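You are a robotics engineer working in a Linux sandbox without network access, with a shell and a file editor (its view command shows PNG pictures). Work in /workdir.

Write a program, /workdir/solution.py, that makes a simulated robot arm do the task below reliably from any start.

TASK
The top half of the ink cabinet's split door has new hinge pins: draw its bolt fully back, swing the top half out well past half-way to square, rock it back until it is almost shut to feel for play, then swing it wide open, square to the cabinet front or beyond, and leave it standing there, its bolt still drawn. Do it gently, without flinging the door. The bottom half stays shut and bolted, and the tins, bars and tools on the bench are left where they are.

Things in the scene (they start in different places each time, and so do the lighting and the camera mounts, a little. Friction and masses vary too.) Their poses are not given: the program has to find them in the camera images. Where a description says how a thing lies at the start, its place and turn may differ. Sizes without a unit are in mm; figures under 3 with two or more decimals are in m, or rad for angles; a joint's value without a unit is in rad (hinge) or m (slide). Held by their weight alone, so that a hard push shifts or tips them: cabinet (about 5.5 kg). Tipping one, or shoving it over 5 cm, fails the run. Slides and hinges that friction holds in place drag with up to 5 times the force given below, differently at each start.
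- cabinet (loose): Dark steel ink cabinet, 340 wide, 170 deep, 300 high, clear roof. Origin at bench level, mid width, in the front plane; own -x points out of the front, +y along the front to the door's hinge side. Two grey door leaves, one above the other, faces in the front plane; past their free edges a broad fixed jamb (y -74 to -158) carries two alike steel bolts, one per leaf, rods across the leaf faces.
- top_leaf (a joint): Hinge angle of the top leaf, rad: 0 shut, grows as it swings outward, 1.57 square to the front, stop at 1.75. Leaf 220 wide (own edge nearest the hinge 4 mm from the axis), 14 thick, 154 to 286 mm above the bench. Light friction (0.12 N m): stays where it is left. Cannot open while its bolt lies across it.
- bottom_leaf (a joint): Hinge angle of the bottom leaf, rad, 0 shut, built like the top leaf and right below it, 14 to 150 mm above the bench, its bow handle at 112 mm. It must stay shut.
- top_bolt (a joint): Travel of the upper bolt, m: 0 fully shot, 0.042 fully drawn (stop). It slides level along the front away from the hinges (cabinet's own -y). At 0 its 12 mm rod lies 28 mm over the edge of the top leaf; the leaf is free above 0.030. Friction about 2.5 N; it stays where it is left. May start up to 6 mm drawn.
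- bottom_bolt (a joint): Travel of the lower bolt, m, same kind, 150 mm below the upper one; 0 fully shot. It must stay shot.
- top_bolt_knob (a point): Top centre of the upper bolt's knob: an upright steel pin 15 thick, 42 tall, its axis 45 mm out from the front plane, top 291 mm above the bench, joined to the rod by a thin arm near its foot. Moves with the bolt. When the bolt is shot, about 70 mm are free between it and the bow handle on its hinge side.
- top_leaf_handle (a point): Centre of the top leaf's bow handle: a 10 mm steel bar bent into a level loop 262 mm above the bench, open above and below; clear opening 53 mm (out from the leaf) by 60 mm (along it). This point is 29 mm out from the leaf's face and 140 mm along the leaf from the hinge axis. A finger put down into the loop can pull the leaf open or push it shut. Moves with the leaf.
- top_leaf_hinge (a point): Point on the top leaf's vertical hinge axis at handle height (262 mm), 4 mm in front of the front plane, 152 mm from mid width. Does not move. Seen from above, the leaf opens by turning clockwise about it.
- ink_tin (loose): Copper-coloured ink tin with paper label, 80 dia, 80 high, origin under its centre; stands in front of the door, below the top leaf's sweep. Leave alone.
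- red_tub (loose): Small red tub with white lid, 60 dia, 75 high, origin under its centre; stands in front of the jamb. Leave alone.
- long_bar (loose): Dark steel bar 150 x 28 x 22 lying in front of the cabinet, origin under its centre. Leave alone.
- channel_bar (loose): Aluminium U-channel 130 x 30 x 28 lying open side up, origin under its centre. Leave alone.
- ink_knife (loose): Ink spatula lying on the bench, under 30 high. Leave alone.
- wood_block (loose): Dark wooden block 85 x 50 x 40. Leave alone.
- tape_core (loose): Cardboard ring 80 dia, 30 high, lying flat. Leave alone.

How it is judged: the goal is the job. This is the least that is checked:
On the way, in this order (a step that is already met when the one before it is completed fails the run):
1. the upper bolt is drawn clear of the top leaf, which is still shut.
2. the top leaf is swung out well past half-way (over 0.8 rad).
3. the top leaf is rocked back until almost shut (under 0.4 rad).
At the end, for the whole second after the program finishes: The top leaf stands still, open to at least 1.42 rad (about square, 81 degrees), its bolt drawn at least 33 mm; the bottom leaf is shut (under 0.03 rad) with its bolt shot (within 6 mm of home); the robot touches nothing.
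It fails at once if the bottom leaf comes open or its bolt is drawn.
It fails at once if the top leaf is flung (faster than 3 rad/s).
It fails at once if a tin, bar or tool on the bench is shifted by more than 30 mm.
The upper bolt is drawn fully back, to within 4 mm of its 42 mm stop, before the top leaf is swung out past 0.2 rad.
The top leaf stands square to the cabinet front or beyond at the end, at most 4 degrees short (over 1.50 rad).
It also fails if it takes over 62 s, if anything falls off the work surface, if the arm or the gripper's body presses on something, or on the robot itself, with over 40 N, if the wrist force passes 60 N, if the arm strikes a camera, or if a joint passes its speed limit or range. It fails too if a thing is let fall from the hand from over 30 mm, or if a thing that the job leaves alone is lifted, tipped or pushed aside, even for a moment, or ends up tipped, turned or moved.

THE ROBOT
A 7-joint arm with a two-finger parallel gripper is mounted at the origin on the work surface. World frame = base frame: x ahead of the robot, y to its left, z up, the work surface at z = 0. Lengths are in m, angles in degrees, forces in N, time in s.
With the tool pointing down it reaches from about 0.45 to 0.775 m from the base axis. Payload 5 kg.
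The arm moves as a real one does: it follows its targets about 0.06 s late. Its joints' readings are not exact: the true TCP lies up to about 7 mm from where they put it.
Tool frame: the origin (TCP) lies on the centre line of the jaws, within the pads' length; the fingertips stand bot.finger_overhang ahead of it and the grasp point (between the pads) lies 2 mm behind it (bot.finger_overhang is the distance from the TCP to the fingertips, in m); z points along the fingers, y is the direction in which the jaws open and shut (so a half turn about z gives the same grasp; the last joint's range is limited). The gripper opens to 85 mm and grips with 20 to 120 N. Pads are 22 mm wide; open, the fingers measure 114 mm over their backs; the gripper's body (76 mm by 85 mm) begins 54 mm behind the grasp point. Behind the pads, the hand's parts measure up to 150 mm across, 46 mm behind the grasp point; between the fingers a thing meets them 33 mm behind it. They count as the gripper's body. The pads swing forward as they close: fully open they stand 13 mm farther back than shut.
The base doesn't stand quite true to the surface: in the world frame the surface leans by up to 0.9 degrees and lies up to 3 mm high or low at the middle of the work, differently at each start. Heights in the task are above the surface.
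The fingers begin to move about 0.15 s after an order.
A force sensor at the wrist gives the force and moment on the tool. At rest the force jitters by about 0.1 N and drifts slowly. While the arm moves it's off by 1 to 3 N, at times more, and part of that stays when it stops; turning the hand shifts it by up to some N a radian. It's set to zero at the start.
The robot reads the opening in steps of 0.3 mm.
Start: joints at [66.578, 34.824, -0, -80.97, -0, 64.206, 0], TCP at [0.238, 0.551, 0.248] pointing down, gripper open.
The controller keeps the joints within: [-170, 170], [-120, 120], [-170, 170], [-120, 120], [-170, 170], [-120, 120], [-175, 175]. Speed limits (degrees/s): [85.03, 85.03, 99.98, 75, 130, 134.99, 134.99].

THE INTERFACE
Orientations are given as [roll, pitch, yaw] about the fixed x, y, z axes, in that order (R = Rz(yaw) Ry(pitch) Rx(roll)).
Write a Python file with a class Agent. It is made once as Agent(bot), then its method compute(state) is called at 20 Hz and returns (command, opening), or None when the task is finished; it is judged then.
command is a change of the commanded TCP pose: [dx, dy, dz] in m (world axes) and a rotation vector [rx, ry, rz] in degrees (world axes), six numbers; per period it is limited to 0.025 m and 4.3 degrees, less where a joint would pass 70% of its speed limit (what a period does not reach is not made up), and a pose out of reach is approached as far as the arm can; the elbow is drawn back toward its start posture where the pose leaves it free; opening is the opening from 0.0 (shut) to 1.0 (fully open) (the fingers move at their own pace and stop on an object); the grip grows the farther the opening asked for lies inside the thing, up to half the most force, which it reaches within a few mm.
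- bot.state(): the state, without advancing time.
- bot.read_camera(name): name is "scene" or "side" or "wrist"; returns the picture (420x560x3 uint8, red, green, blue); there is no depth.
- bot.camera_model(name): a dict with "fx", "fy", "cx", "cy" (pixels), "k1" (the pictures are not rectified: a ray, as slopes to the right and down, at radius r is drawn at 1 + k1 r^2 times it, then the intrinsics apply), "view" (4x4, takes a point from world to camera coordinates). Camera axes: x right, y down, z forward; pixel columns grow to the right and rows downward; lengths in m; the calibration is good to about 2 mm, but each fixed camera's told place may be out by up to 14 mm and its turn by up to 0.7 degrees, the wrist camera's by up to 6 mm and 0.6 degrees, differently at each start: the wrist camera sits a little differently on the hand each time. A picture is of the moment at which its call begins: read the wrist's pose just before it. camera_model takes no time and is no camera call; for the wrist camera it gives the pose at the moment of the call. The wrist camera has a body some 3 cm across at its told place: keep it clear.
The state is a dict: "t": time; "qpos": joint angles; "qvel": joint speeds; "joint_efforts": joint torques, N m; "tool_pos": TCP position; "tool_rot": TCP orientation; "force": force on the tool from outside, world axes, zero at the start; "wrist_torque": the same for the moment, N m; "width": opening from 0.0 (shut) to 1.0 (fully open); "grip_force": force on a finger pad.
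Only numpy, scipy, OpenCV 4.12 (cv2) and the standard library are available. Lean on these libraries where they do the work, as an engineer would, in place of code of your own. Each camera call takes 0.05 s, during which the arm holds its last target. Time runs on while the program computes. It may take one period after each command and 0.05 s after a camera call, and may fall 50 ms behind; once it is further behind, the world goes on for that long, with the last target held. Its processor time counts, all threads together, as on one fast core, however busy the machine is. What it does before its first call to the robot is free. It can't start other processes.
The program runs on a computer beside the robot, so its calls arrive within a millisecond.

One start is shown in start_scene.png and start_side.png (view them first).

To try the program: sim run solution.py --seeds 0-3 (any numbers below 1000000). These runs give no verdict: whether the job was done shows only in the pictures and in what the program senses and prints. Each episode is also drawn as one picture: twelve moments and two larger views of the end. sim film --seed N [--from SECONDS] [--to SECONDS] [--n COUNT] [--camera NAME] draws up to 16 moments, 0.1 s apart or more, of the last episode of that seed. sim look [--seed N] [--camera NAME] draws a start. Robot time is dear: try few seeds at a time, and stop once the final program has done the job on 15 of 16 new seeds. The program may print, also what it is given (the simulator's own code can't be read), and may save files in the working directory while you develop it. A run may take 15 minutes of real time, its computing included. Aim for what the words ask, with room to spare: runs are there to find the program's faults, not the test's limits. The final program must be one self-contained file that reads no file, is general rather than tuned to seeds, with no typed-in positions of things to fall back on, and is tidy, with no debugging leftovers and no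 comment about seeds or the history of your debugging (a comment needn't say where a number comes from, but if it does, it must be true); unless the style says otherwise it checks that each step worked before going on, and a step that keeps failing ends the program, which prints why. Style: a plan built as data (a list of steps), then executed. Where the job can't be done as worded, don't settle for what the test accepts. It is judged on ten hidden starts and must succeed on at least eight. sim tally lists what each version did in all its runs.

View /workdir/start_scene.png

View /workdir/start_side.png

```bash
cd /workdir; ls -la; sim --help; nproc; python3 -V
```

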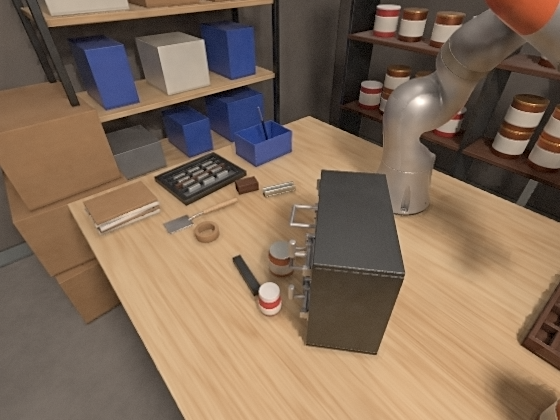

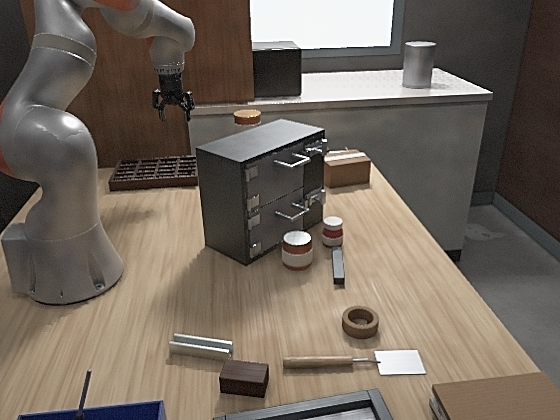

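```text
total 684
drwxr-xr-x  3 agent agent   4096 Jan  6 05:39 .
drwxr-xr-x 23 root  root    4096 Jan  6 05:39 ..
drwxr-xr-x  2 agent agent   4096 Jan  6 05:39 pics
-rw-r--r--  1 agent agent 334534 Jan  1  1970 start_scene.png
-rw-r--r--  1 agent agent 352079 Jan  1  1970 start_side.png
usage: sim [-h] {run,look,film,tally} ...

positional arguments:
  {run,look,film,tally}

options:
  -h, --help            show this help message and exit
4
Python 3.13.15
```

```bash
cd /workdir; sim run --help; sim look --help; sim film --help; ls pics; cat > p0.py <<'E'
import numpy as np, cv2, pickle, time
class Agent:
    def __init__(s,bot):
        s.bot=bot
    def compute(s,st):
        np.set_printoptions(precision=4,suppress=True)
        print(st, s.bot.finger_overhang, dir(s.bot))
        d={}
        for c in ('scene','side','wrist'):
            m=s.bot.camera_model(c); print(c,m, np.linalg.inv(m['view']))
            d[c]=(m,s.bot.read_camera(c))
        d['st']=st
        pickle.dump(d,open('d0_%d.pkl'%time.time_ns(),'wb'))
        return None
E
sim run p0.py --seeds 0-5; ls . pics
```

```text
usage: sim run [-h] [--seeds SEEDS] [--film] program

positional arguments:
  program

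options:
  -h, --help     show this help message and exit
  --seeds SEEDS
  --film
usage: sim look [-h] [--seed SEED] [--camera CAMERA]

options:
  -h, --help       show this help message and exit
  --seed SEED
  --camera CAMERA
usage: sim film [-h] [--seed SEED] [--from START] [--to STOP] [--n N]
                [--camera CAMERA]

options:
  -h, --help       show this help message and exit
  --seed SEED
  --from START
  --to STOP
  --n N
  --camera CAMERA
seed 0: ran (1.45 s)
  peaks (forces smoothed over 0.04 s; joint_speed as a share of its limit): {'wrist_N': 0.03, 'joint_speed': 0.0}
  printed:
    {'t': 0.0, 'qpos': array([ 66.5776,  34.8243,   0.0001, -80.9703,  -0.    ,  64.2055,
             0.0001]), 'qvel': array([-0.1922, -0.0568, -0.1733,  0.0255,  0.0928,  0.262 ,  0.0331]), 'joint_efforts': array([ -0.297 , -58.7422,  -0.6325,  23.7256,  -0.661 ,   0.0382,
             0.0693]), 'tool_pos': array([0.2385, 0.5505, 0.2483]), 'tool_rot': array([-179.9999,    0.0002,   66.5776]), 'force': array([0., 0., 0.]), 'wrist_torque': array([-0.0019, -0.0012, -0.0029]), 'grip_force': 0.0, 'width': 1.0010772833723653} 0.017 ['MotionError', '__class__', '__delattr__', '__dict__', '__dir__', '__doc__', '__eq__', '__format__', '__ge__', '__getattribute__', '__getstate__', '__gt__', '__hash__', '__init__', '__init_subclass__', '__le__', '__lt__', '__module__', '__ne__', '__new__', '__reduce__', '__reduce_ex__', '__repr__', '__setattr__', '__sizeof__', '__str__', '__subclasshook__', '__weakref__', 'camera_model', 'finger_overhang', 'read_camera', 'state']
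    scene {'fx': 320.2157335991969, 'fy': 320.2157335991969, 'cx': 282.2580001373799, 'cy': 207.76575963789466, 'k1': 0.01552004983246672, 'view': array([[-0.7735,  0.6335,  0.0197,  0.4539],
           [ 0.406 ,  0.5191, -0.7521, -0.0577],
           [-0.4867, -0.5738, -0.6587,  1.2583],
           [ 0.    ,  0.    ,  0.    ,  1.    ]])} [[-0.7735  0.406  -0.4867  0.987 ]
     [ 0.6335  0.5191 -0.5738  0.4644]
     [ 0.0197 -0.7521 -0.6587  0.7765]
     [ 0.      0.      0.      1.    ]]
    side {'fx': 477.36910169245357, 'fy': 477.36910169245357, 'cx': 280.3372984503337, 'cy': 208.11542125877006, 'k1': -0.0168247566407356, 'view': array([[ 0.9904, -0.1385,  0.001 , -0.568 ],
           [-0.0581, -0.422 , -0.9047,  0.1679],
           [ 0.1257,  0.8959, -0.426 ,  1.233 ],
           [ 0.    ,  0.    ,  0.    ,  1.    ]])} [[ 0.9904 -0.0581  0.1257  0.4173]
     [-0.1385 -0.422   0.8959 -1.1125]
     [ 0.001  -0.9047 -0.426   0.6777]
     [ 0.      0.      0.      1.    ]]
    wrist {'fx': 405.7649172033965, 'fy': 405.7649172033965, 'cx': 279.8222066302187, 'cy': 221.0467300889843, 'k1': 0.04060938150680998, 'view': array([[ 0.9174, -0.398 ,  0.0013,  0.0093],
           [-0.3836, -0.8834,  0.2693,  0.5419],
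           [-0.106 , -0.2476, -0.9631,  0.5396],
           [ 0.    ,  0.    ,  0.    ,  1.    ]])} [[ 0.9174 -0.3836 -0.106   0.2566]
     [-0.398  -0.8834 -0.2476  0.616 ]
     [ 0.0013  0.2693 -0.9631  0.3737]
     [ 0.      0.      0.      1.    ]]
seed 1: ran (1.45 s)
  peaks (forces smoothed over 0.04 s; joint_speed as a share of its limit): {'wrist_N': 0.02, 'joint_speed': 0.0}
  printed:
    {'t': 0.0, 'qpos': array([ 66.5777,  34.8244,   0.    , -80.9704,   0.    ,  64.2057,
            -0.    ]), 'qvel': array([-0.1669, -0.0023,  0.203 ,  0.164 ,  0.116 ,  0.1411,  0.0837]), 'joint_efforts': array([ -0.7243, -58.2039,  -0.7948,  24.0064,  -0.6175,   0.03  ,
             0.0682]), 'tool_pos': array([0.2385, 0.5505, 0.2483]), 'tool_rot': array([-180.    ,    0.0006,   66.5778]), 'force': array([0., 0., 0.]), 'wrist_torque': array([ 0.0029, -0.0065,  0.0019]), 'grip_force': 0.0, 'width': 1.0010772833723653} 0.017 ['MotionError', '__class__', '__delattr__', '__dict__', '__dir__', '__doc__', '__eq__', '__format__', '__ge__', '__getattribute__', '__getstate__', '__gt__', '__hash__', '__init__', '__init_subclass__', '__le__', '__lt__', '__module__', '__ne__', '__new__', '__reduce__', '__reduce_ex__', '__repr__', '__setattr__', '__sizeof__', '__str__', '__subclasshook__', '__weakref__', 'camera_model', 'finger_overhang', 'read_camera', 'state']
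    scene {'fx': 320.2157335991969, 'fy': 320.2157335991969, 'cx': 282.2580001373799, 'cy': 207.76575963789466, 'k1': 0.01552004983246672, 'view': array([[-0.7552,  0.6553,  0.0164,  0.4484],
           [ 0.41  ,  0.4917, -0.7682, -0.0821],
           [-0.5115, -0.5734, -0.64  ,  1.2311],
           [ 0.    ,  0.    ,  0.    ,  1.    ]])} [[-0.7552  0.41   -0.5115  1.0019]
     [ 0.6553  0.4917 -0.5734  0.4524]
     [ 0.0164 -0.7682 -0.64    0.7175]
     [ 0.      0.      0.      1.    ]]
    side {'fx': 477.36910169245357, 'fy': 477.36910169245357, 'cx': 280.3372984503337, 'cy': 208.11542125877006, 'k1': -0.0168247566407356, 'view': array([[ 0.9868, -0.1567, -0.04  , -0.5632],
           [-0.1061, -0.441 , -0.8912,  0.1885],
           [ 0.122 ,  0.8837, -0.4518,  1.2307],
           [ 0.    ,  0.    ,  0.    ,  1.    ]])} [[ 0.9868 -0.1061  0.122   0.4256]
     [-0.1567 -0.441   0.8837 -1.0927]
     [-0.04   -0.8912 -0.4518  0.7015]
     [ 0.      0.      0.      1.    ]]
    wrist {'fx': 405.7649172033965, 'fy': 405.7649172033965, 'cx': 279.8222066302187, 'cy': 221.0467300889843, 'k1': 0.04060938150680998, 'view': array([[ 0.9174, -0.398 ,  0.0013,  0.0093],
           [-0.3836, -0.8834,  0.2693,  0.5419],
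           [-0.106 , -0.2476, -0.9631,  0.5396],
           [ 0.    ,  0.    ,  0.    ,  1.    ]])} [[ 0.9174 -0.3836 -0.106   0.2566]
     [-0.398  -0.8834 -0.2476  0.616 ]
     [ 0.0013  0.2693 -0.9631  0.3737]
     [ 0.      0.      0.      1.    ]]
seed 2: ran (1.45 s)
  peaks (forces smoothed over 0.04 s; joint_speed as a share of its limit): {'wrist_N': 0.03, 'joint_speed': 0.0}
  printed:
    {'t': 0.0, 'qpos': array([ 66.5778,  34.8244,   0.0001, -80.9704,  -0.0001,  64.2058,
             0.    ]), 'qvel': array([ 0.1076,  0.0598,  0.1257, -0.1491,  0.0904,  0.0829,  0.0197]), 'joint_efforts': array([ -0.1922, -58.8405,  -0.6611,  23.6804,  -0.6351,   0.0515,
            -0.0121]), 'tool_pos': array([0.2385, 0.5505, 0.2483]), 'tool_rot': array([180.    ,   0.0006,  66.5779]), 'force': array([0., 0., 0.]), 'wrist_torque': array([ 0.0007,  0.0038, -0.002 ]), 'grip_force': 0.0, 'width': 1.0010772833723653} 0.017 ['MotionError', '__class__', '__delattr__', '__dict__', '__dir__', '__doc__', '__eq__', '__format__', '__ge__', '__getattribute__', '__getstate__', '__gt__', '__hash__', '__init__', '__init_subclass__', '__le__', '__lt__', '__module__', '__ne__', '__new__', '__reduce__', '__reduce_ex__', '__repr__', '__setattr__', '__sizeof__', '__str__', '__subclasshook__', '__weakref__', 'camera_model', 'finger_overhang', 'read_camera', 'state']
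    scene {'fx': 320.2157335991969, 'fy': 320.2157335991969, 'cx': 282.2580001373799, 'cy': 207.76575963789466, 'k1': 0.01552004983246672, 'view': array([[-0.7692,  0.6389, -0.011 ,  0.4748],
           [ 0.4212,  0.494 , -0.7607, -0.0835],
           [-0.4805, -0.5898, -0.6491,  1.2509],
           [ 0.    ,  0.    ,  0.    ,  1.    ]])} [[-0.7692  0.4212 -0.4805  1.0015]
     [ 0.6389  0.494  -0.5898  0.4757]
     [-0.011  -0.7607 -0.6491  0.7536]
     [ 0.      0.      0.      1.    ]]
    side {'fx': 477.36910169245357, 'fy': 477.36910169245357, 'cx': 280.3372984503337, 'cy': 208.11542125877006, 'k1': -0.0168247566407356, 'view': array([[ 0.9883, -0.1517,  0.017 , -0.5864],
           [-0.054 , -0.452 , -0.8904,  0.1615],
           [ 0.1427,  0.879 , -0.4549,  1.224 ],
           [ 0.    ,  0.    ,  0.    ,  1.    ]])} [[ 0.9883 -0.054   0.1427  0.4135]
     [-0.1517 -0.452   0.879  -1.0919]
     [ 0.017  -0.8904 -0.4549  0.7106]
     [ 0.      0.      0.      1.    ]]
    wrist {'fx': 405.7649172033965, 'fy': 405.7649172033965, 'cx': 279.8222066302187, 'cy': 221.0467300889843, 'k1': 0.04060938150680998, 'view': array([[ 0.9174, -0.398 ,  0.0013,  0.0093],
           [-0.3836, -0.8834,  0.2693,  0.5419],
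           [-0.106 , -0.2476, -0.9631,  0.5396],
           [ 0.    ,  0.    ,  0.    ,  1.    ]])} [[ 0.9174 -0.3836 -0.106   0.2566]
     [-0.398  -0.8834 -0.2476  0.616 ]
     [ 0.0013  0.2693 -0.9631  0.3737]
     [ 0.      0.      0.      1.    ]]
seed 3: ran (1.45 s)
  peaks (forces smoothed over 0.04 s; joint_speed as a share of its limit): {'wrist_N': 0.04, 'joint_speed': 0.0}
  printed:
    {'t': 0.0, 'qpos': array([ 66.5777,  34.8244,  -0.    , -80.9704,   0.0001,  64.2057,
             0.0001]), 'qvel': array([ 0.0225,  0.0989, -0.0417, -0.1082,  0.0097, -0.118 , -0.0042]), 'joint_efforts': array([  0.6843, -58.7819,  -0.2411,  23.6193,  -0.6031,   0.0937,
             0.0839]), 'tool_pos': array([0.2385, 0.5505, 0.2483]), 'tool_rot': array([-179.9999,    0.0005,   66.5776]), 'force': array([0., 0., 0.]), 'wrist_torque': array([-0.0019, -0.0026, -0.004 ]), 'grip_force': 0.0, 'width': 1.0010772833723653} 0.017 ['MotionError', '__class__', '__delattr__', '__dict__', '__dir__', '__doc__', '__eq__', '__format__', '__ge__', '__getattribute__', '__getstate__', '__gt__', '__hash__', '__init__', '__init_subclass__', '__le__', '__lt__', '__module__', '__ne__', '__new__', '__reduce__', '__reduce_ex__', '__repr__', '__setattr__', '__sizeof__', '__str__', '__subclasshook__', '__weakref__', 'camera_model', 'finger_overhang', 'read_camera', 'state']
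    scene {'fx': 320.2157335991969, 'fy': 320.2157335991969, 'cx': 282.2580001373799, 'cy': 207.76575963789466, 'k1': 0.01552004983246672, 'view': array([[-0.7678,  0.6405, -0.0177,  0.4778],
           [ 0.4297,  0.4941, -0.7558, -0.0865],
           [-0.4753, -0.5879, -0.6546,  1.2416],
           [ 0.    ,  0.    ,  0.    ,  1.    ]])} [[-0.7678  0.4297 -0.4753  0.9941]
     [ 0.6405  0.4941 -0.5879  0.4666]
     [-0.0177 -0.7558 -0.6546  0.7558]
     [ 0.      0.      0.      1.    ]]
    side {'fx': 477.36910169245357, 'fy': 477.36910169245357, 'cx': 280.3372984503337, 'cy': 208.11542125877006, 'k1': -0.0168247566407356, 'view': array([[ 0.9881, -0.1513,  0.0267, -0.563 ],
           [-0.0425, -0.4367, -0.8986,  0.1557],
           [ 0.1476,  0.8868, -0.438 ,  1.1965],
           [ 0.    ,  0.    ,  0.    ,  1.    ]])} [[ 0.9881 -0.0425  0.1476  0.3863]
     [-0.1513 -0.4367  0.8868 -1.0782]
     [ 0.0267 -0.8986 -0.438   0.679 ]
     [ 0.      0.      0.      1.    ]]
    wrist {'fx': 405.7649172033965, 'fy': 405.7649172033965, 'cx': 279.8222066302187, 'cy': 221.0467300889843, 'k1': 0.04060938150680998, 'view': array([[ 0.9174, -0.398 ,  0.0013,  0.0093],
           [-0.3836, -0.8834,  0.2693,  0.5419],
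           [-0.106 , -0.2476, -0.9631,  0.5396],
           [ 0.    ,  0.    ,  0.    ,  1.    ]])} [[ 0.9174 -0.3836 -0.106   0.2566]
     [-0.398  -0.8834 -0.2476  0.616 ]
     [ 0.0013  0.2693 -0.9631  0.3737]
     [ 0.      0.      0.      1.    ]]
seed 4: ran (1.45 s)
  peaks (forces smoothed over 0.04 s; joint_speed as a share of its limit): {'wrist_N': 0.04, 'joint_speed': 0.0}
  printed:
    {'t': 0.0, 'qpos': array([ 66.5777,  34.8244,   0.0001, -80.9703,   0.    ,  64.2057,
            -0.0001]), 'qvel': array([-0.0489, -0.092 , -0.0945,  0.0396,  0.0771, -0.0552,  0.0023]), 'joint_efforts': array([ -0.4709, -58.328 ,  -0.7819,  23.9337,  -0.6896,   0.1047,
            -0.0303]), 'tool_pos': array([0.2385, 0.5505, 0.2483]), 'tool_rot': array([-179.9999,    0.0004,   66.5779]), 'force': array([0., 0., 0.]), 'wrist_torque': array([ 0.0075, -0.0054,  0.0081]), 'grip_force': 0.0, 'width': 1.0010772833723653} 0.017 ['MotionError', '__class__', '__delattr__', '__dict__', '__dir__', '__doc__', '__eq__', '__format__', '__ge__', '__getattribute__', '__getstate__', '__gt__', '__hash__', '__init__', '__init_subclass__', '__le__', '__lt__', '__module__', '__ne__', '__new__', '__reduce__', '__reduce_ex__', '__repr__', '__setattr__', '__sizeof__', '__str__', '__subclasshook__', '__weakref__', 'camera_model', 'finger_overhang', 'read_camera', 'state']
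    scene {'fx': 320.2157335991969, 'fy': 320.2157335991969, 'cx': 282.2580001373799, 'cy': 207.76575963789466, 'k1': 0.01552004983246672, 'view': array([[-0.7519,  0.6593,  0.0016,  0.4312],
           [ 0.4088,  0.4682, -0.7834, -0.0538],
           [-0.5172, -0.5883, -0.6216,  1.2809],
           [ 0.    ,  0.    ,  0.    ,  1.    ]])} [[-0.7519  0.4088 -0.5172  1.0087]
     [ 0.6593  0.4682 -0.5883  0.4945]
     [ 0.0016 -0.7834 -0.6216  0.7533]
     [ 0.      0.      0.      1.    ]]
    side {'fx': 477.36910169245357, 'fy': 477.36910169245357, 'cx': 280.3372984503337, 'cy': 208.11542125877006, 'k1': -0.0168247566407356, 'view': array([[ 0.995 , -0.0988, -0.0118, -0.5386],
           [-0.0549, -0.4456, -0.8936,  0.1684],
           [ 0.083 ,  0.8898, -0.4488,  1.2848],
           [ 0.    ,  0.    ,  0.    ,  1.    ]])} [[ 0.995  -0.0549  0.083   0.4385]
     [-0.0988 -0.4456  0.8898 -1.1213]
     [-0.0118 -0.8936 -0.4488  0.7207]
     [ 0.      0.      0.      1.    ]]
    wrist {'fx': 405.7649172033965, 'fy': 405.7649172033965, 'cx': 279.8222066302187, 'cy': 221.0467300889843, 'k1': 0.04060938150680998, 'view': array([[ 0.9174, -0.398 ,  0.0013,  0.0093],
           [-0.3836, -0.8834,  0.2693,  0.5419],
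           [-0.106 , -0.2476, -0.9631,  0.5396],
           [ 0.    ,  0.    ,  0.    ,  1.    ]])} [[ 0.9174 -0.3836 -0.106   0.2566]
     [-0.398  -0.8834 -0.2476  0.616 ]
     [ 0.0013  0.2693 -0.9631  0.3737]
     [ 0.      0.      0.      1.    ]]
seed 5: ran (1.45 s)
  peaks (forces smoothed over 0.04 s; joint_speed as a share of its limit): {'wrist_N': 0.04, 'joint_speed': 0.0}
  printed:
    {'t': 0.0, 'qpos': array([ 66.5778,  34.8243,   0.    , -80.9705,   0.0001,  64.2056,
            -0.0002]), 'qvel': array([-0.0978, -0.1695,  0.055 , -0.0069,  0.0898, -0.2279, -0.1224]), 'joint_efforts': array([ -0.3489, -58.9564,  -0.6837,  23.56  ,  -0.6942,   0.0361,
             0.1   ]), 'tool_pos': array([0.2385, 0.5505, 0.2483]), 'tool_rot': array([-179.9999,    0.0004,   66.5779]), 'force': array([0., 0., 0.]), 'wrist_torque': array([-0.0006,  0.0017,  0.0027]), 'grip_force': 0.0, 'width': 1.0010772833723653} 0.017 ['MotionError', '__class__', '__delattr__', '__dict__', '__dir__', '__doc__', '__eq__', '__format__', '__ge__', '__getattribute__', '__getstate__', '__gt__', '__hash__', '__init__', '__init_subclass__', '__le__', '__lt__', '__module__', '__ne__', '__new__', '__reduce__', '__reduce_ex__', '__repr__', '__setattr__', '__sizeof__', '__str__', '__subclasshook__', '__weakref__', 'camera_model', 'finger_overhang', 'read_camera', 'state']
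    scene {'fx': 320.2157335991969, 'fy': 320.2157335991969, 'cx': 282.2580001373799, 'cy': 207.76575963789466, 'k1': 0.01552004983246672, 'view': array([[-0.7933,  0.6082,  0.0273,  0.4942],
           [ 0.3768,  0.5257, -0.7627, -0.0364],
           [-0.4782, -0.5948, -0.6462,  1.2365],
           [ 0.    ,  0.    ,  0.    ,  1.    ]])} [[-0.7933  0.3768 -0.4782  0.9971]
     [ 0.6082  0.5257 -0.5948  0.454 ]
     [ 0.0273 -0.7627 -0.6462  0.7578]
     [ 0.      0.      0.      1.    ]]
    side {'fx': 477.36910169245357, 'fy': 477.36910169245357, 'cx': 280.3372984503337, 'cy': 208.11542125877006, 'k1': -0.0168247566407356, 'view': array([[ 0.9873, -0.157 , -0.0248, -0.5472],
           [-0.088 , -0.4097, -0.908 ,  0.2123],
           [ 0.1324,  0.8986, -0.4183,  1.2325],
           [ 0.    ,  0.    ,  0.    ,  1.    ]])} [[ 0.9873 -0.088   0.1324  0.3957]
     [-0.157  -0.4097  0.8986 -1.1064]
     [-0.0248 -0.908  -0.4183  0.6947]
     [ 0.      0.      0.      1.    ]]
    wrist {'fx': 405.7649172033965, 'fy': 405.7649172033965, 'cx': 279.8222066302187, 'cy': 221.0467300889843, 'k1': 0.04060938150680998, 'view': array([[ 0.9174, -0.398 ,  0.0013,  0.0093],
           [-0.3836, -0.8834,  0.2693,  0.5419],
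           [-0.106 , -0.2476, -0.9631,  0.5396],
           [ 0.    ,  0.    ,  0.    ,  1.    ]])} [[ 0.9174 -0.3836 -0.106   0.2566]
     [-0.398  -0.8834 -0.2476  0.616 ]
     [ 0.0013  0.2693 -0.9631  0.3737]
     [ 0.      0.      0.      1.    ]]
6 run
.:
d0_1799213985248491824.pkl
d0_1799213985248777535.pkl
d0_1799213985255161214.pkl
d0_1799213985256142096.pkl
d0_1799213988153683113.pkl
d0_1799213988163915799.pkl
p0.py
pics
start_scene.png
start_side.png

pics:
```

```bash
cd /workdir; cat > m.py <<'E'
import pickle,glob,cv2,numpy as np
ds=[pickle.load(open(f,'rb')) for f in sorted(glob.glob('d0_*'))]
for c in ('scene','side'):
    im=np.vstack([np.hstack([d[c][1] for d in ds[i:i+3]]) for i in (0,3)])
    cv2.imwrite(c+'.png',im[...,::-1])
d=ds[0]
cv2.imwrite('z.png',np.hstack([cv2.resize(d['side'][1][90:300,170:400],None,fx=4,fy=4,interpolation=cv2.INTER_CUBIC),cv2.resize(d['scene'][1][150:360,230:430],None,fx=4,fy=4,interpolation=cv2.INTER_CUBIC)])[...,::-1])
cv2.imwrite('w.png',d['wrist'][1][...,::-1])
E
python3 m.py; python3 -c "import scipy,cv2,matplotlib"
```

View /workdir/scene.png

View /workdir/side.png

View /workdir/z.png

View /workdir/w.png

```text
Traceback (most recent call last):
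  File "<string>", line 1, in <module>
    import scipy,cv2,matplotlib
ModuleNotFoundError: No module named 'matplotlib'
```

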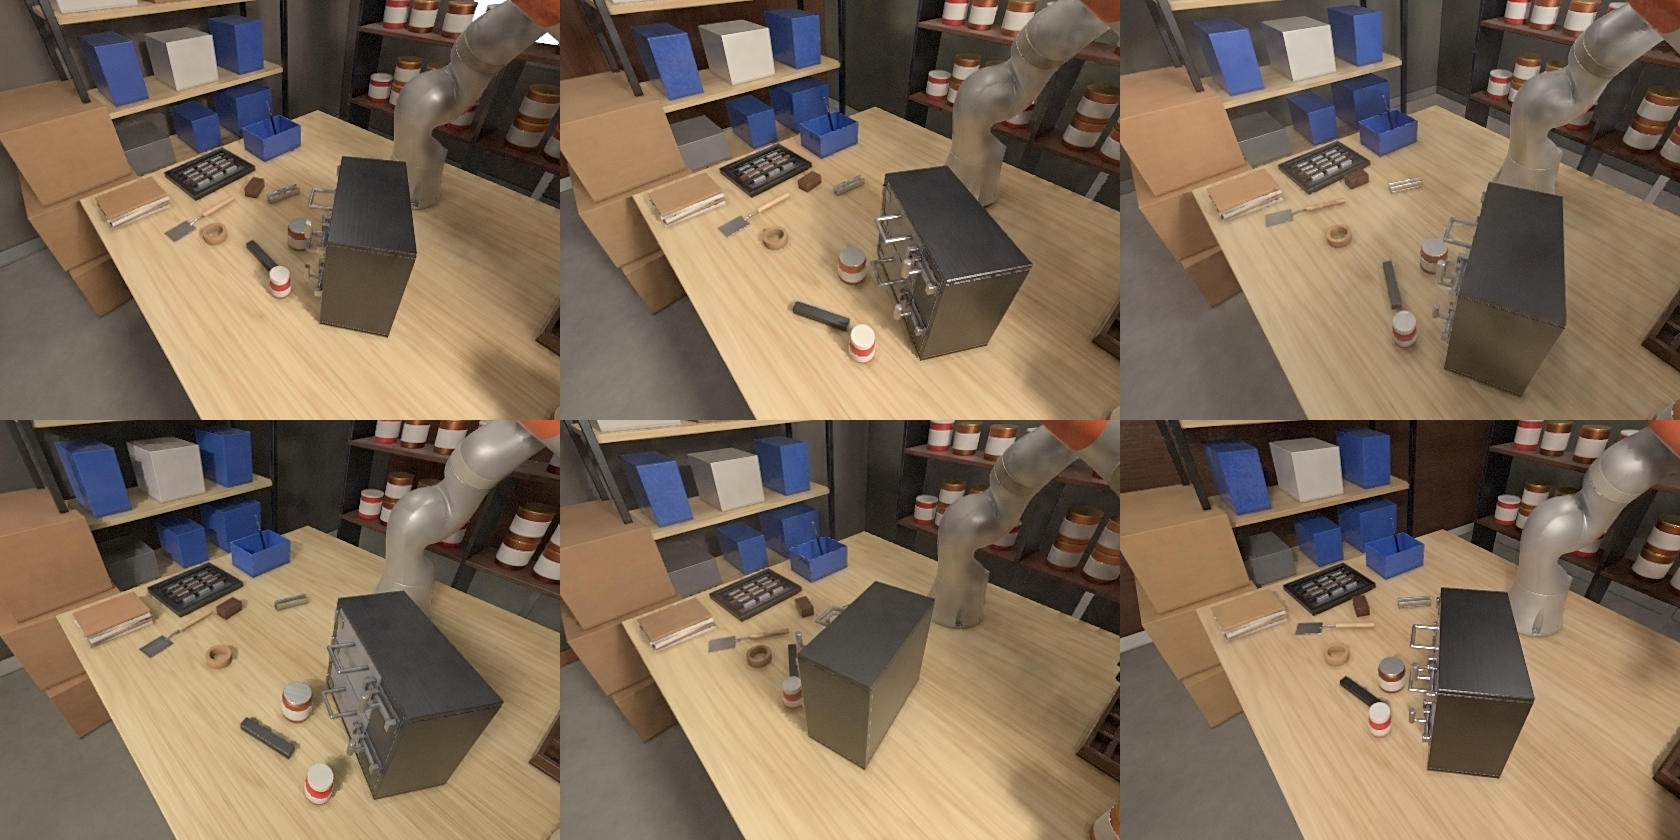

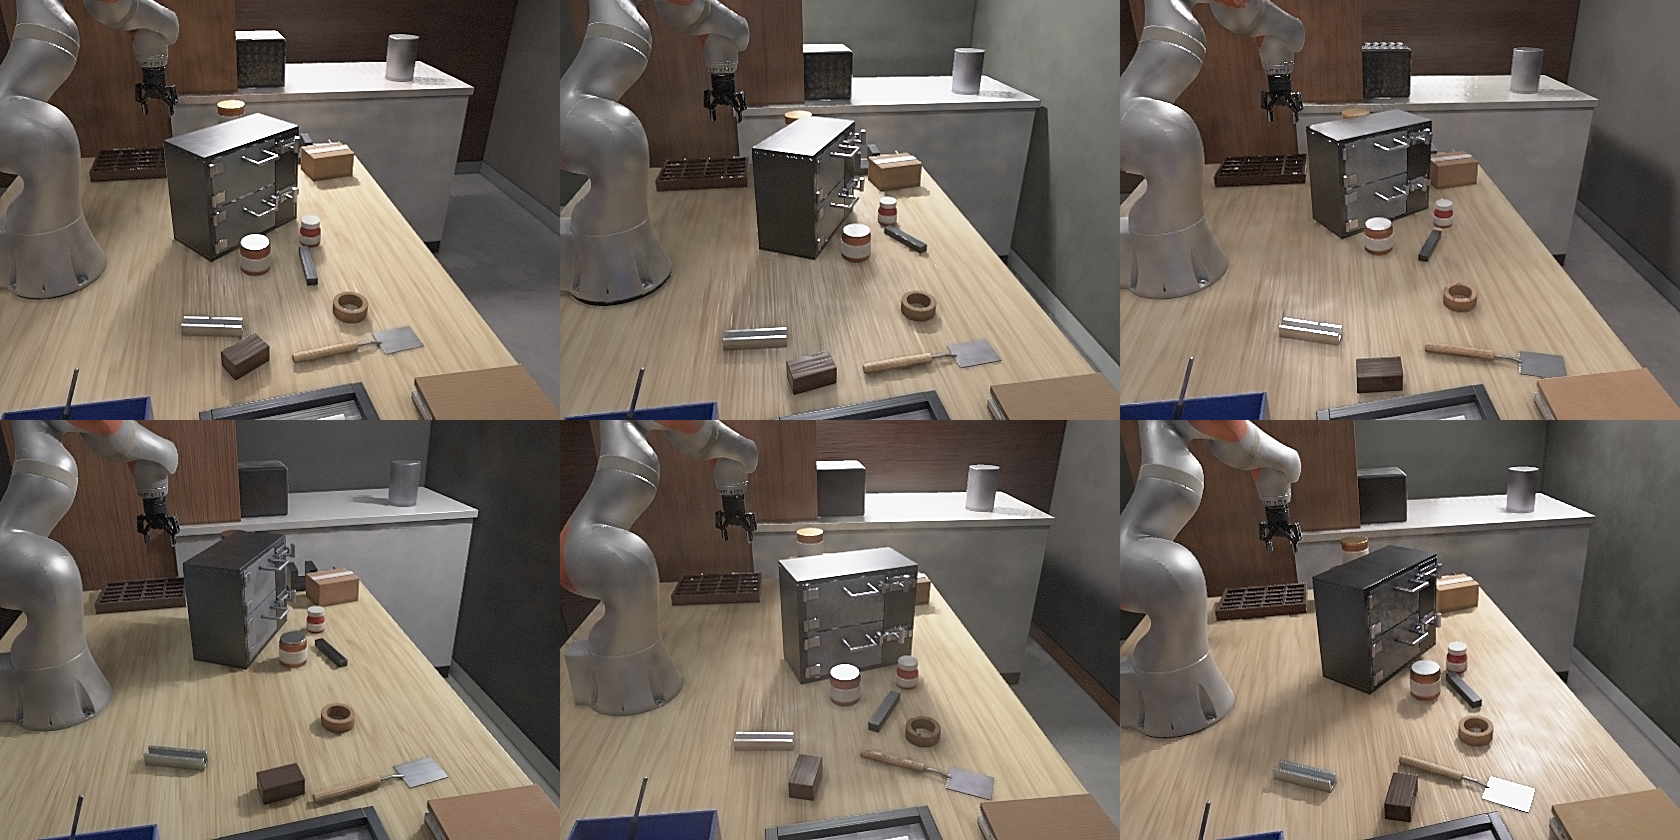

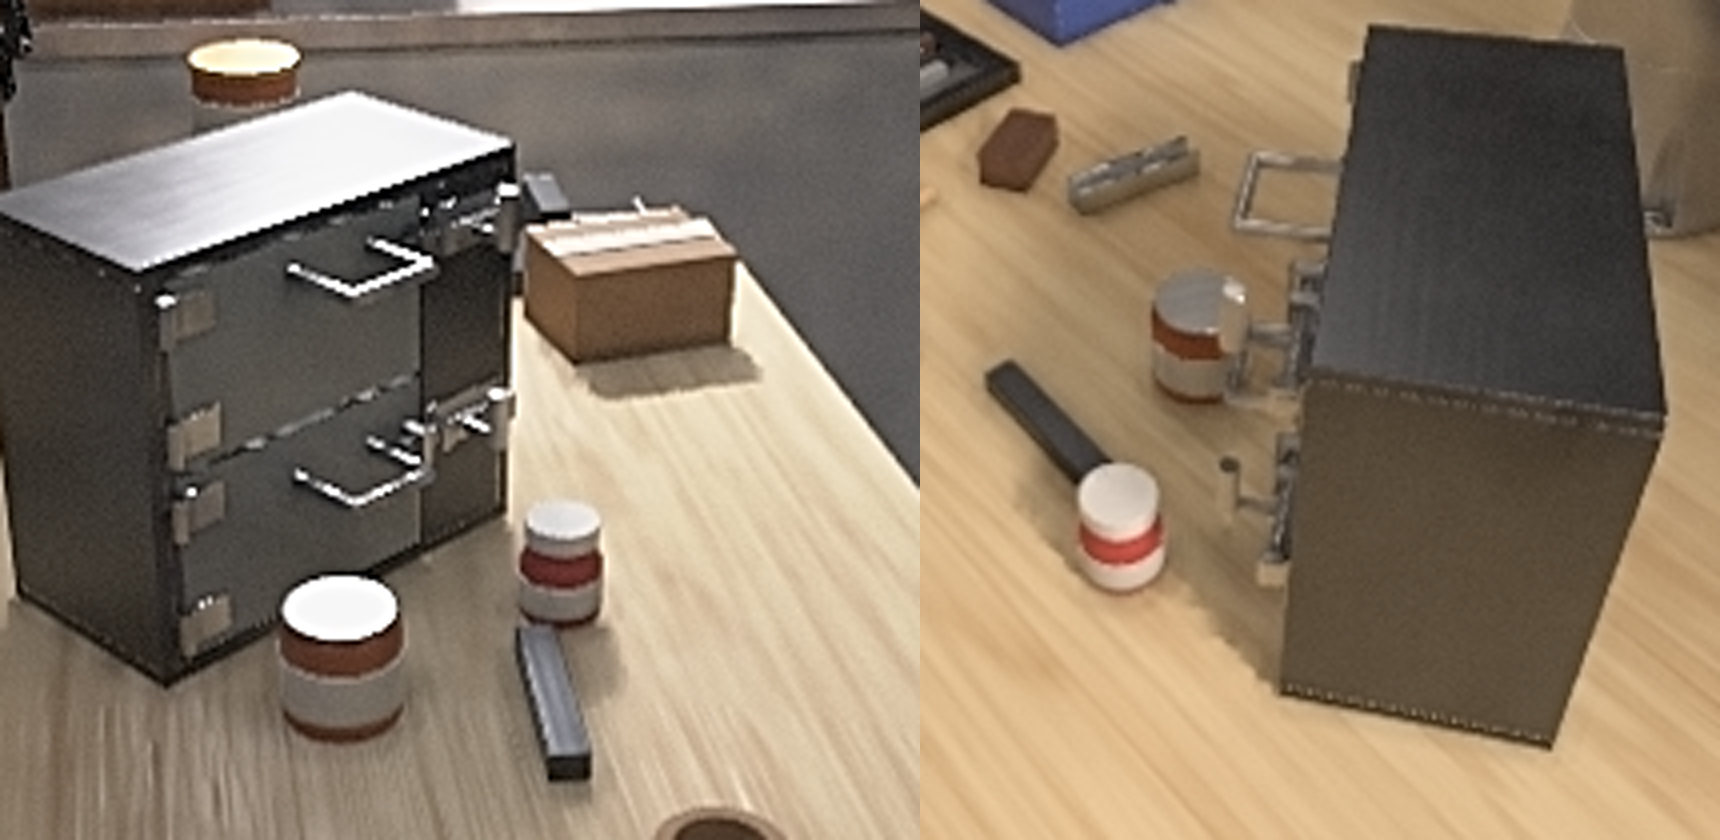

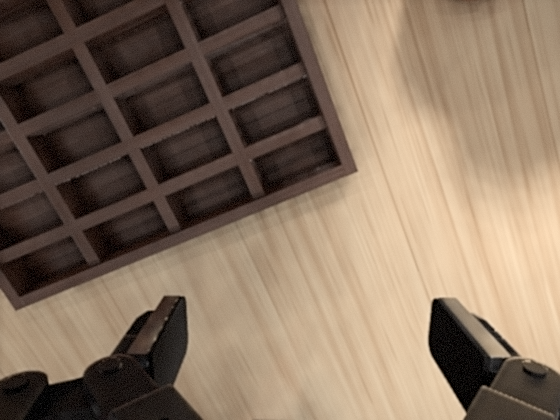

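```bash
cd /workdir; cat > vis.py <<'E'
import numpy as np, cv2
from scipy.spatial.transform import Rotation as Rot
W,D,H=.340,.170,.300
def rz(a):
    c,s=np.cos(a),np.sin(a); return np.array([[c,-s,0],[s,c,0],[0,0,1.]])
def project(m,P,view=None):
    V=m['view'] if view is None else view
    c=P@V[:3,:3].T+V[:3,3]
    r=c[...,:2]/np.maximum(c[...,2:],1e-3)
    r=r*(1+m['k1']*np.minimum((r*r).sum(-1,keepdims=True),2))
    return r*[m['fx'],m['fy']]+[m['cx'],m['cy']]
def feat(im):
    l=np.log(cv2.GaussianBlur(im.astype(np.float32),(0,0),.7)+12)
    return np.dstack([l.mean(2),2*(l[...,0]-l[...,2])])
def coarse(shots):
    cell=.005; half=130; centre=np.array([.55,0])
    g=(np.arange(2*half+1)-half)*cell
    X,Y=np.meshgrid(g,g)
    tops=[]
    for m,im in shots:
        uv=project(m,np.dstack([X+centre[0],Y+centre[1],np.full_like(X,H)])).astype(np.float32)
        tops.append(cv2.remap(feat(im),uv,None,cv2.INTER_LINEAR,borderMode=cv2.BORDER_REPLICATE))
    nd,nw=round(D/cell/2),round(W/cell/2)
    res=[]
    for yaw in np.arange(0,180,2.):
        M=cv2.getRotationMatrix2D((half,half),yaw,1)
        tot=0
        for t in tops:
            r=cv2.warpAffine(t,M,X.shape,borderMode=cv2.BORDER_REPLICATE)
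            gx=cv2.Sobel(r,-1,1,0)/8; gy=cv2.Sobel(r,-1,0,1)/8
            gx=np.hypot(gx[...,0],gx[...,1]);gy=np.hypot(gy[...,0],gy[...,1])
            n=gx*gx+gy*gy+.03**2
            ex=cv2.blur((gx*gx-2*gy*gy).clip(0)/n,(1,2*nw)); ey=cv2.blur((gy*gy-2*gx*gx).clip(0)/n,(2*nd,1))
            ex=cv2.dilate(ex,np.ones((1,3)));ey=cv2.dilate(ey,np.ones((3,1)))
            s=np.roll(ex,nd,1)+np.roll(ex,-nd,1)+np.roll(ey,nw,0)+np.roll(ey,-nw,0)
            tot=tot+cv2.GaussianBlur(cv2.dilate(s,np.ones((5,5))),(0,0),1.5)/8
        _,v,_,(i,j)=cv2.minMaxLoc(tot)
        p=centre+rz(np.radians(yaw))[:2,:2]@[g[i],g[j]]
        res.append((v,p,yaw))
    res.sort(key=lambda r:-r[0])
    return res
E
cat > t1.py <<'E'
from vis import *
import pickle,glob,time
cv2.setNumThreads(1)
out=[]
for f in sorted(glob.glob('d0_*')):
    d=pickle.load(open(f,'rb')); t=time.time()
    r=coarse([d['scene'],d['side']]); v,p,yaw=r[0]
    alt=[a for a in r if np.linalg.norm(a[1]-p)>.05 or abs(a[2]-yaw)>20][0]
    o=p-rz(np.radians(yaw))[:2,0]*D/2
    print(v,p,yaw,o,alt,time.time()-t)
    row=[]
    for c in ('scene','side'):
        m,im=d[c]; im=im.copy()
        P=np.array([[a*D/2,b*W/2,H] for a,b in((1,1),(1,-1),(-1,-1),(-1,1))])@rz(np.radians(yaw)).T+[*p,0]
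        cv2.polylines(im,[project(m,P).round().astype(np.int32)],True,(0,255,0)); row.append(im[80:400,120:520])
    out.append(np.hstack(row))
cv2.imwrite('o.png',np.vstack([np.hstack(out[i:i+2]) for i in (0,2,4)])[...,::-1])
E
python3 t1.py
```

View /workdir/o.png

```text
0.8672153949737549 [0.48473809 0.1647449 ] 128.0 [0.53706931 0.09776399] (0.5162559747695923, array([-0.06229342, -0.23150976]), np.float64(92.0)) 0.33802080154418945
0.6576261520385742 [0.50329019 0.1890587 ] 152.0 [0.57834073 0.14915362] (0.48005029559135437, array([ 0.62660418, -0.61770284]), np.float64(2.0)) 0.3207852840423584
0.8127873539924622 [0.51526279 0.2801666 ] 120.0 [0.55776279 0.20655445] (0.5288493633270264, array([ 0.745, -0.63 ]), np.float64(0.0)) 0.3266887664794922
0.7152248620986938 [0.50210581 0.24704483] 150.0 [0.57571797 0.20454483] (0.483398973941803, array([ 0.805, -0.165]), np.float64(90.0)) 0.3230891227722168
0.901923418045044 [0.57187754 0.10510173] 106.0 [0.59530671 0.02339448] (0.5209000706672668, array([0.66296749, 0.05038201]), np.float64(10.0)) 0.32855844497680664
0.7356303930282593 [0.52954836 0.15876628] 136.0 [0.59069225 0.09972031] (0.5636420249938965, array([ 0.65, -0.64]), np.float64(90.0)) 0.31754136085510254
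```

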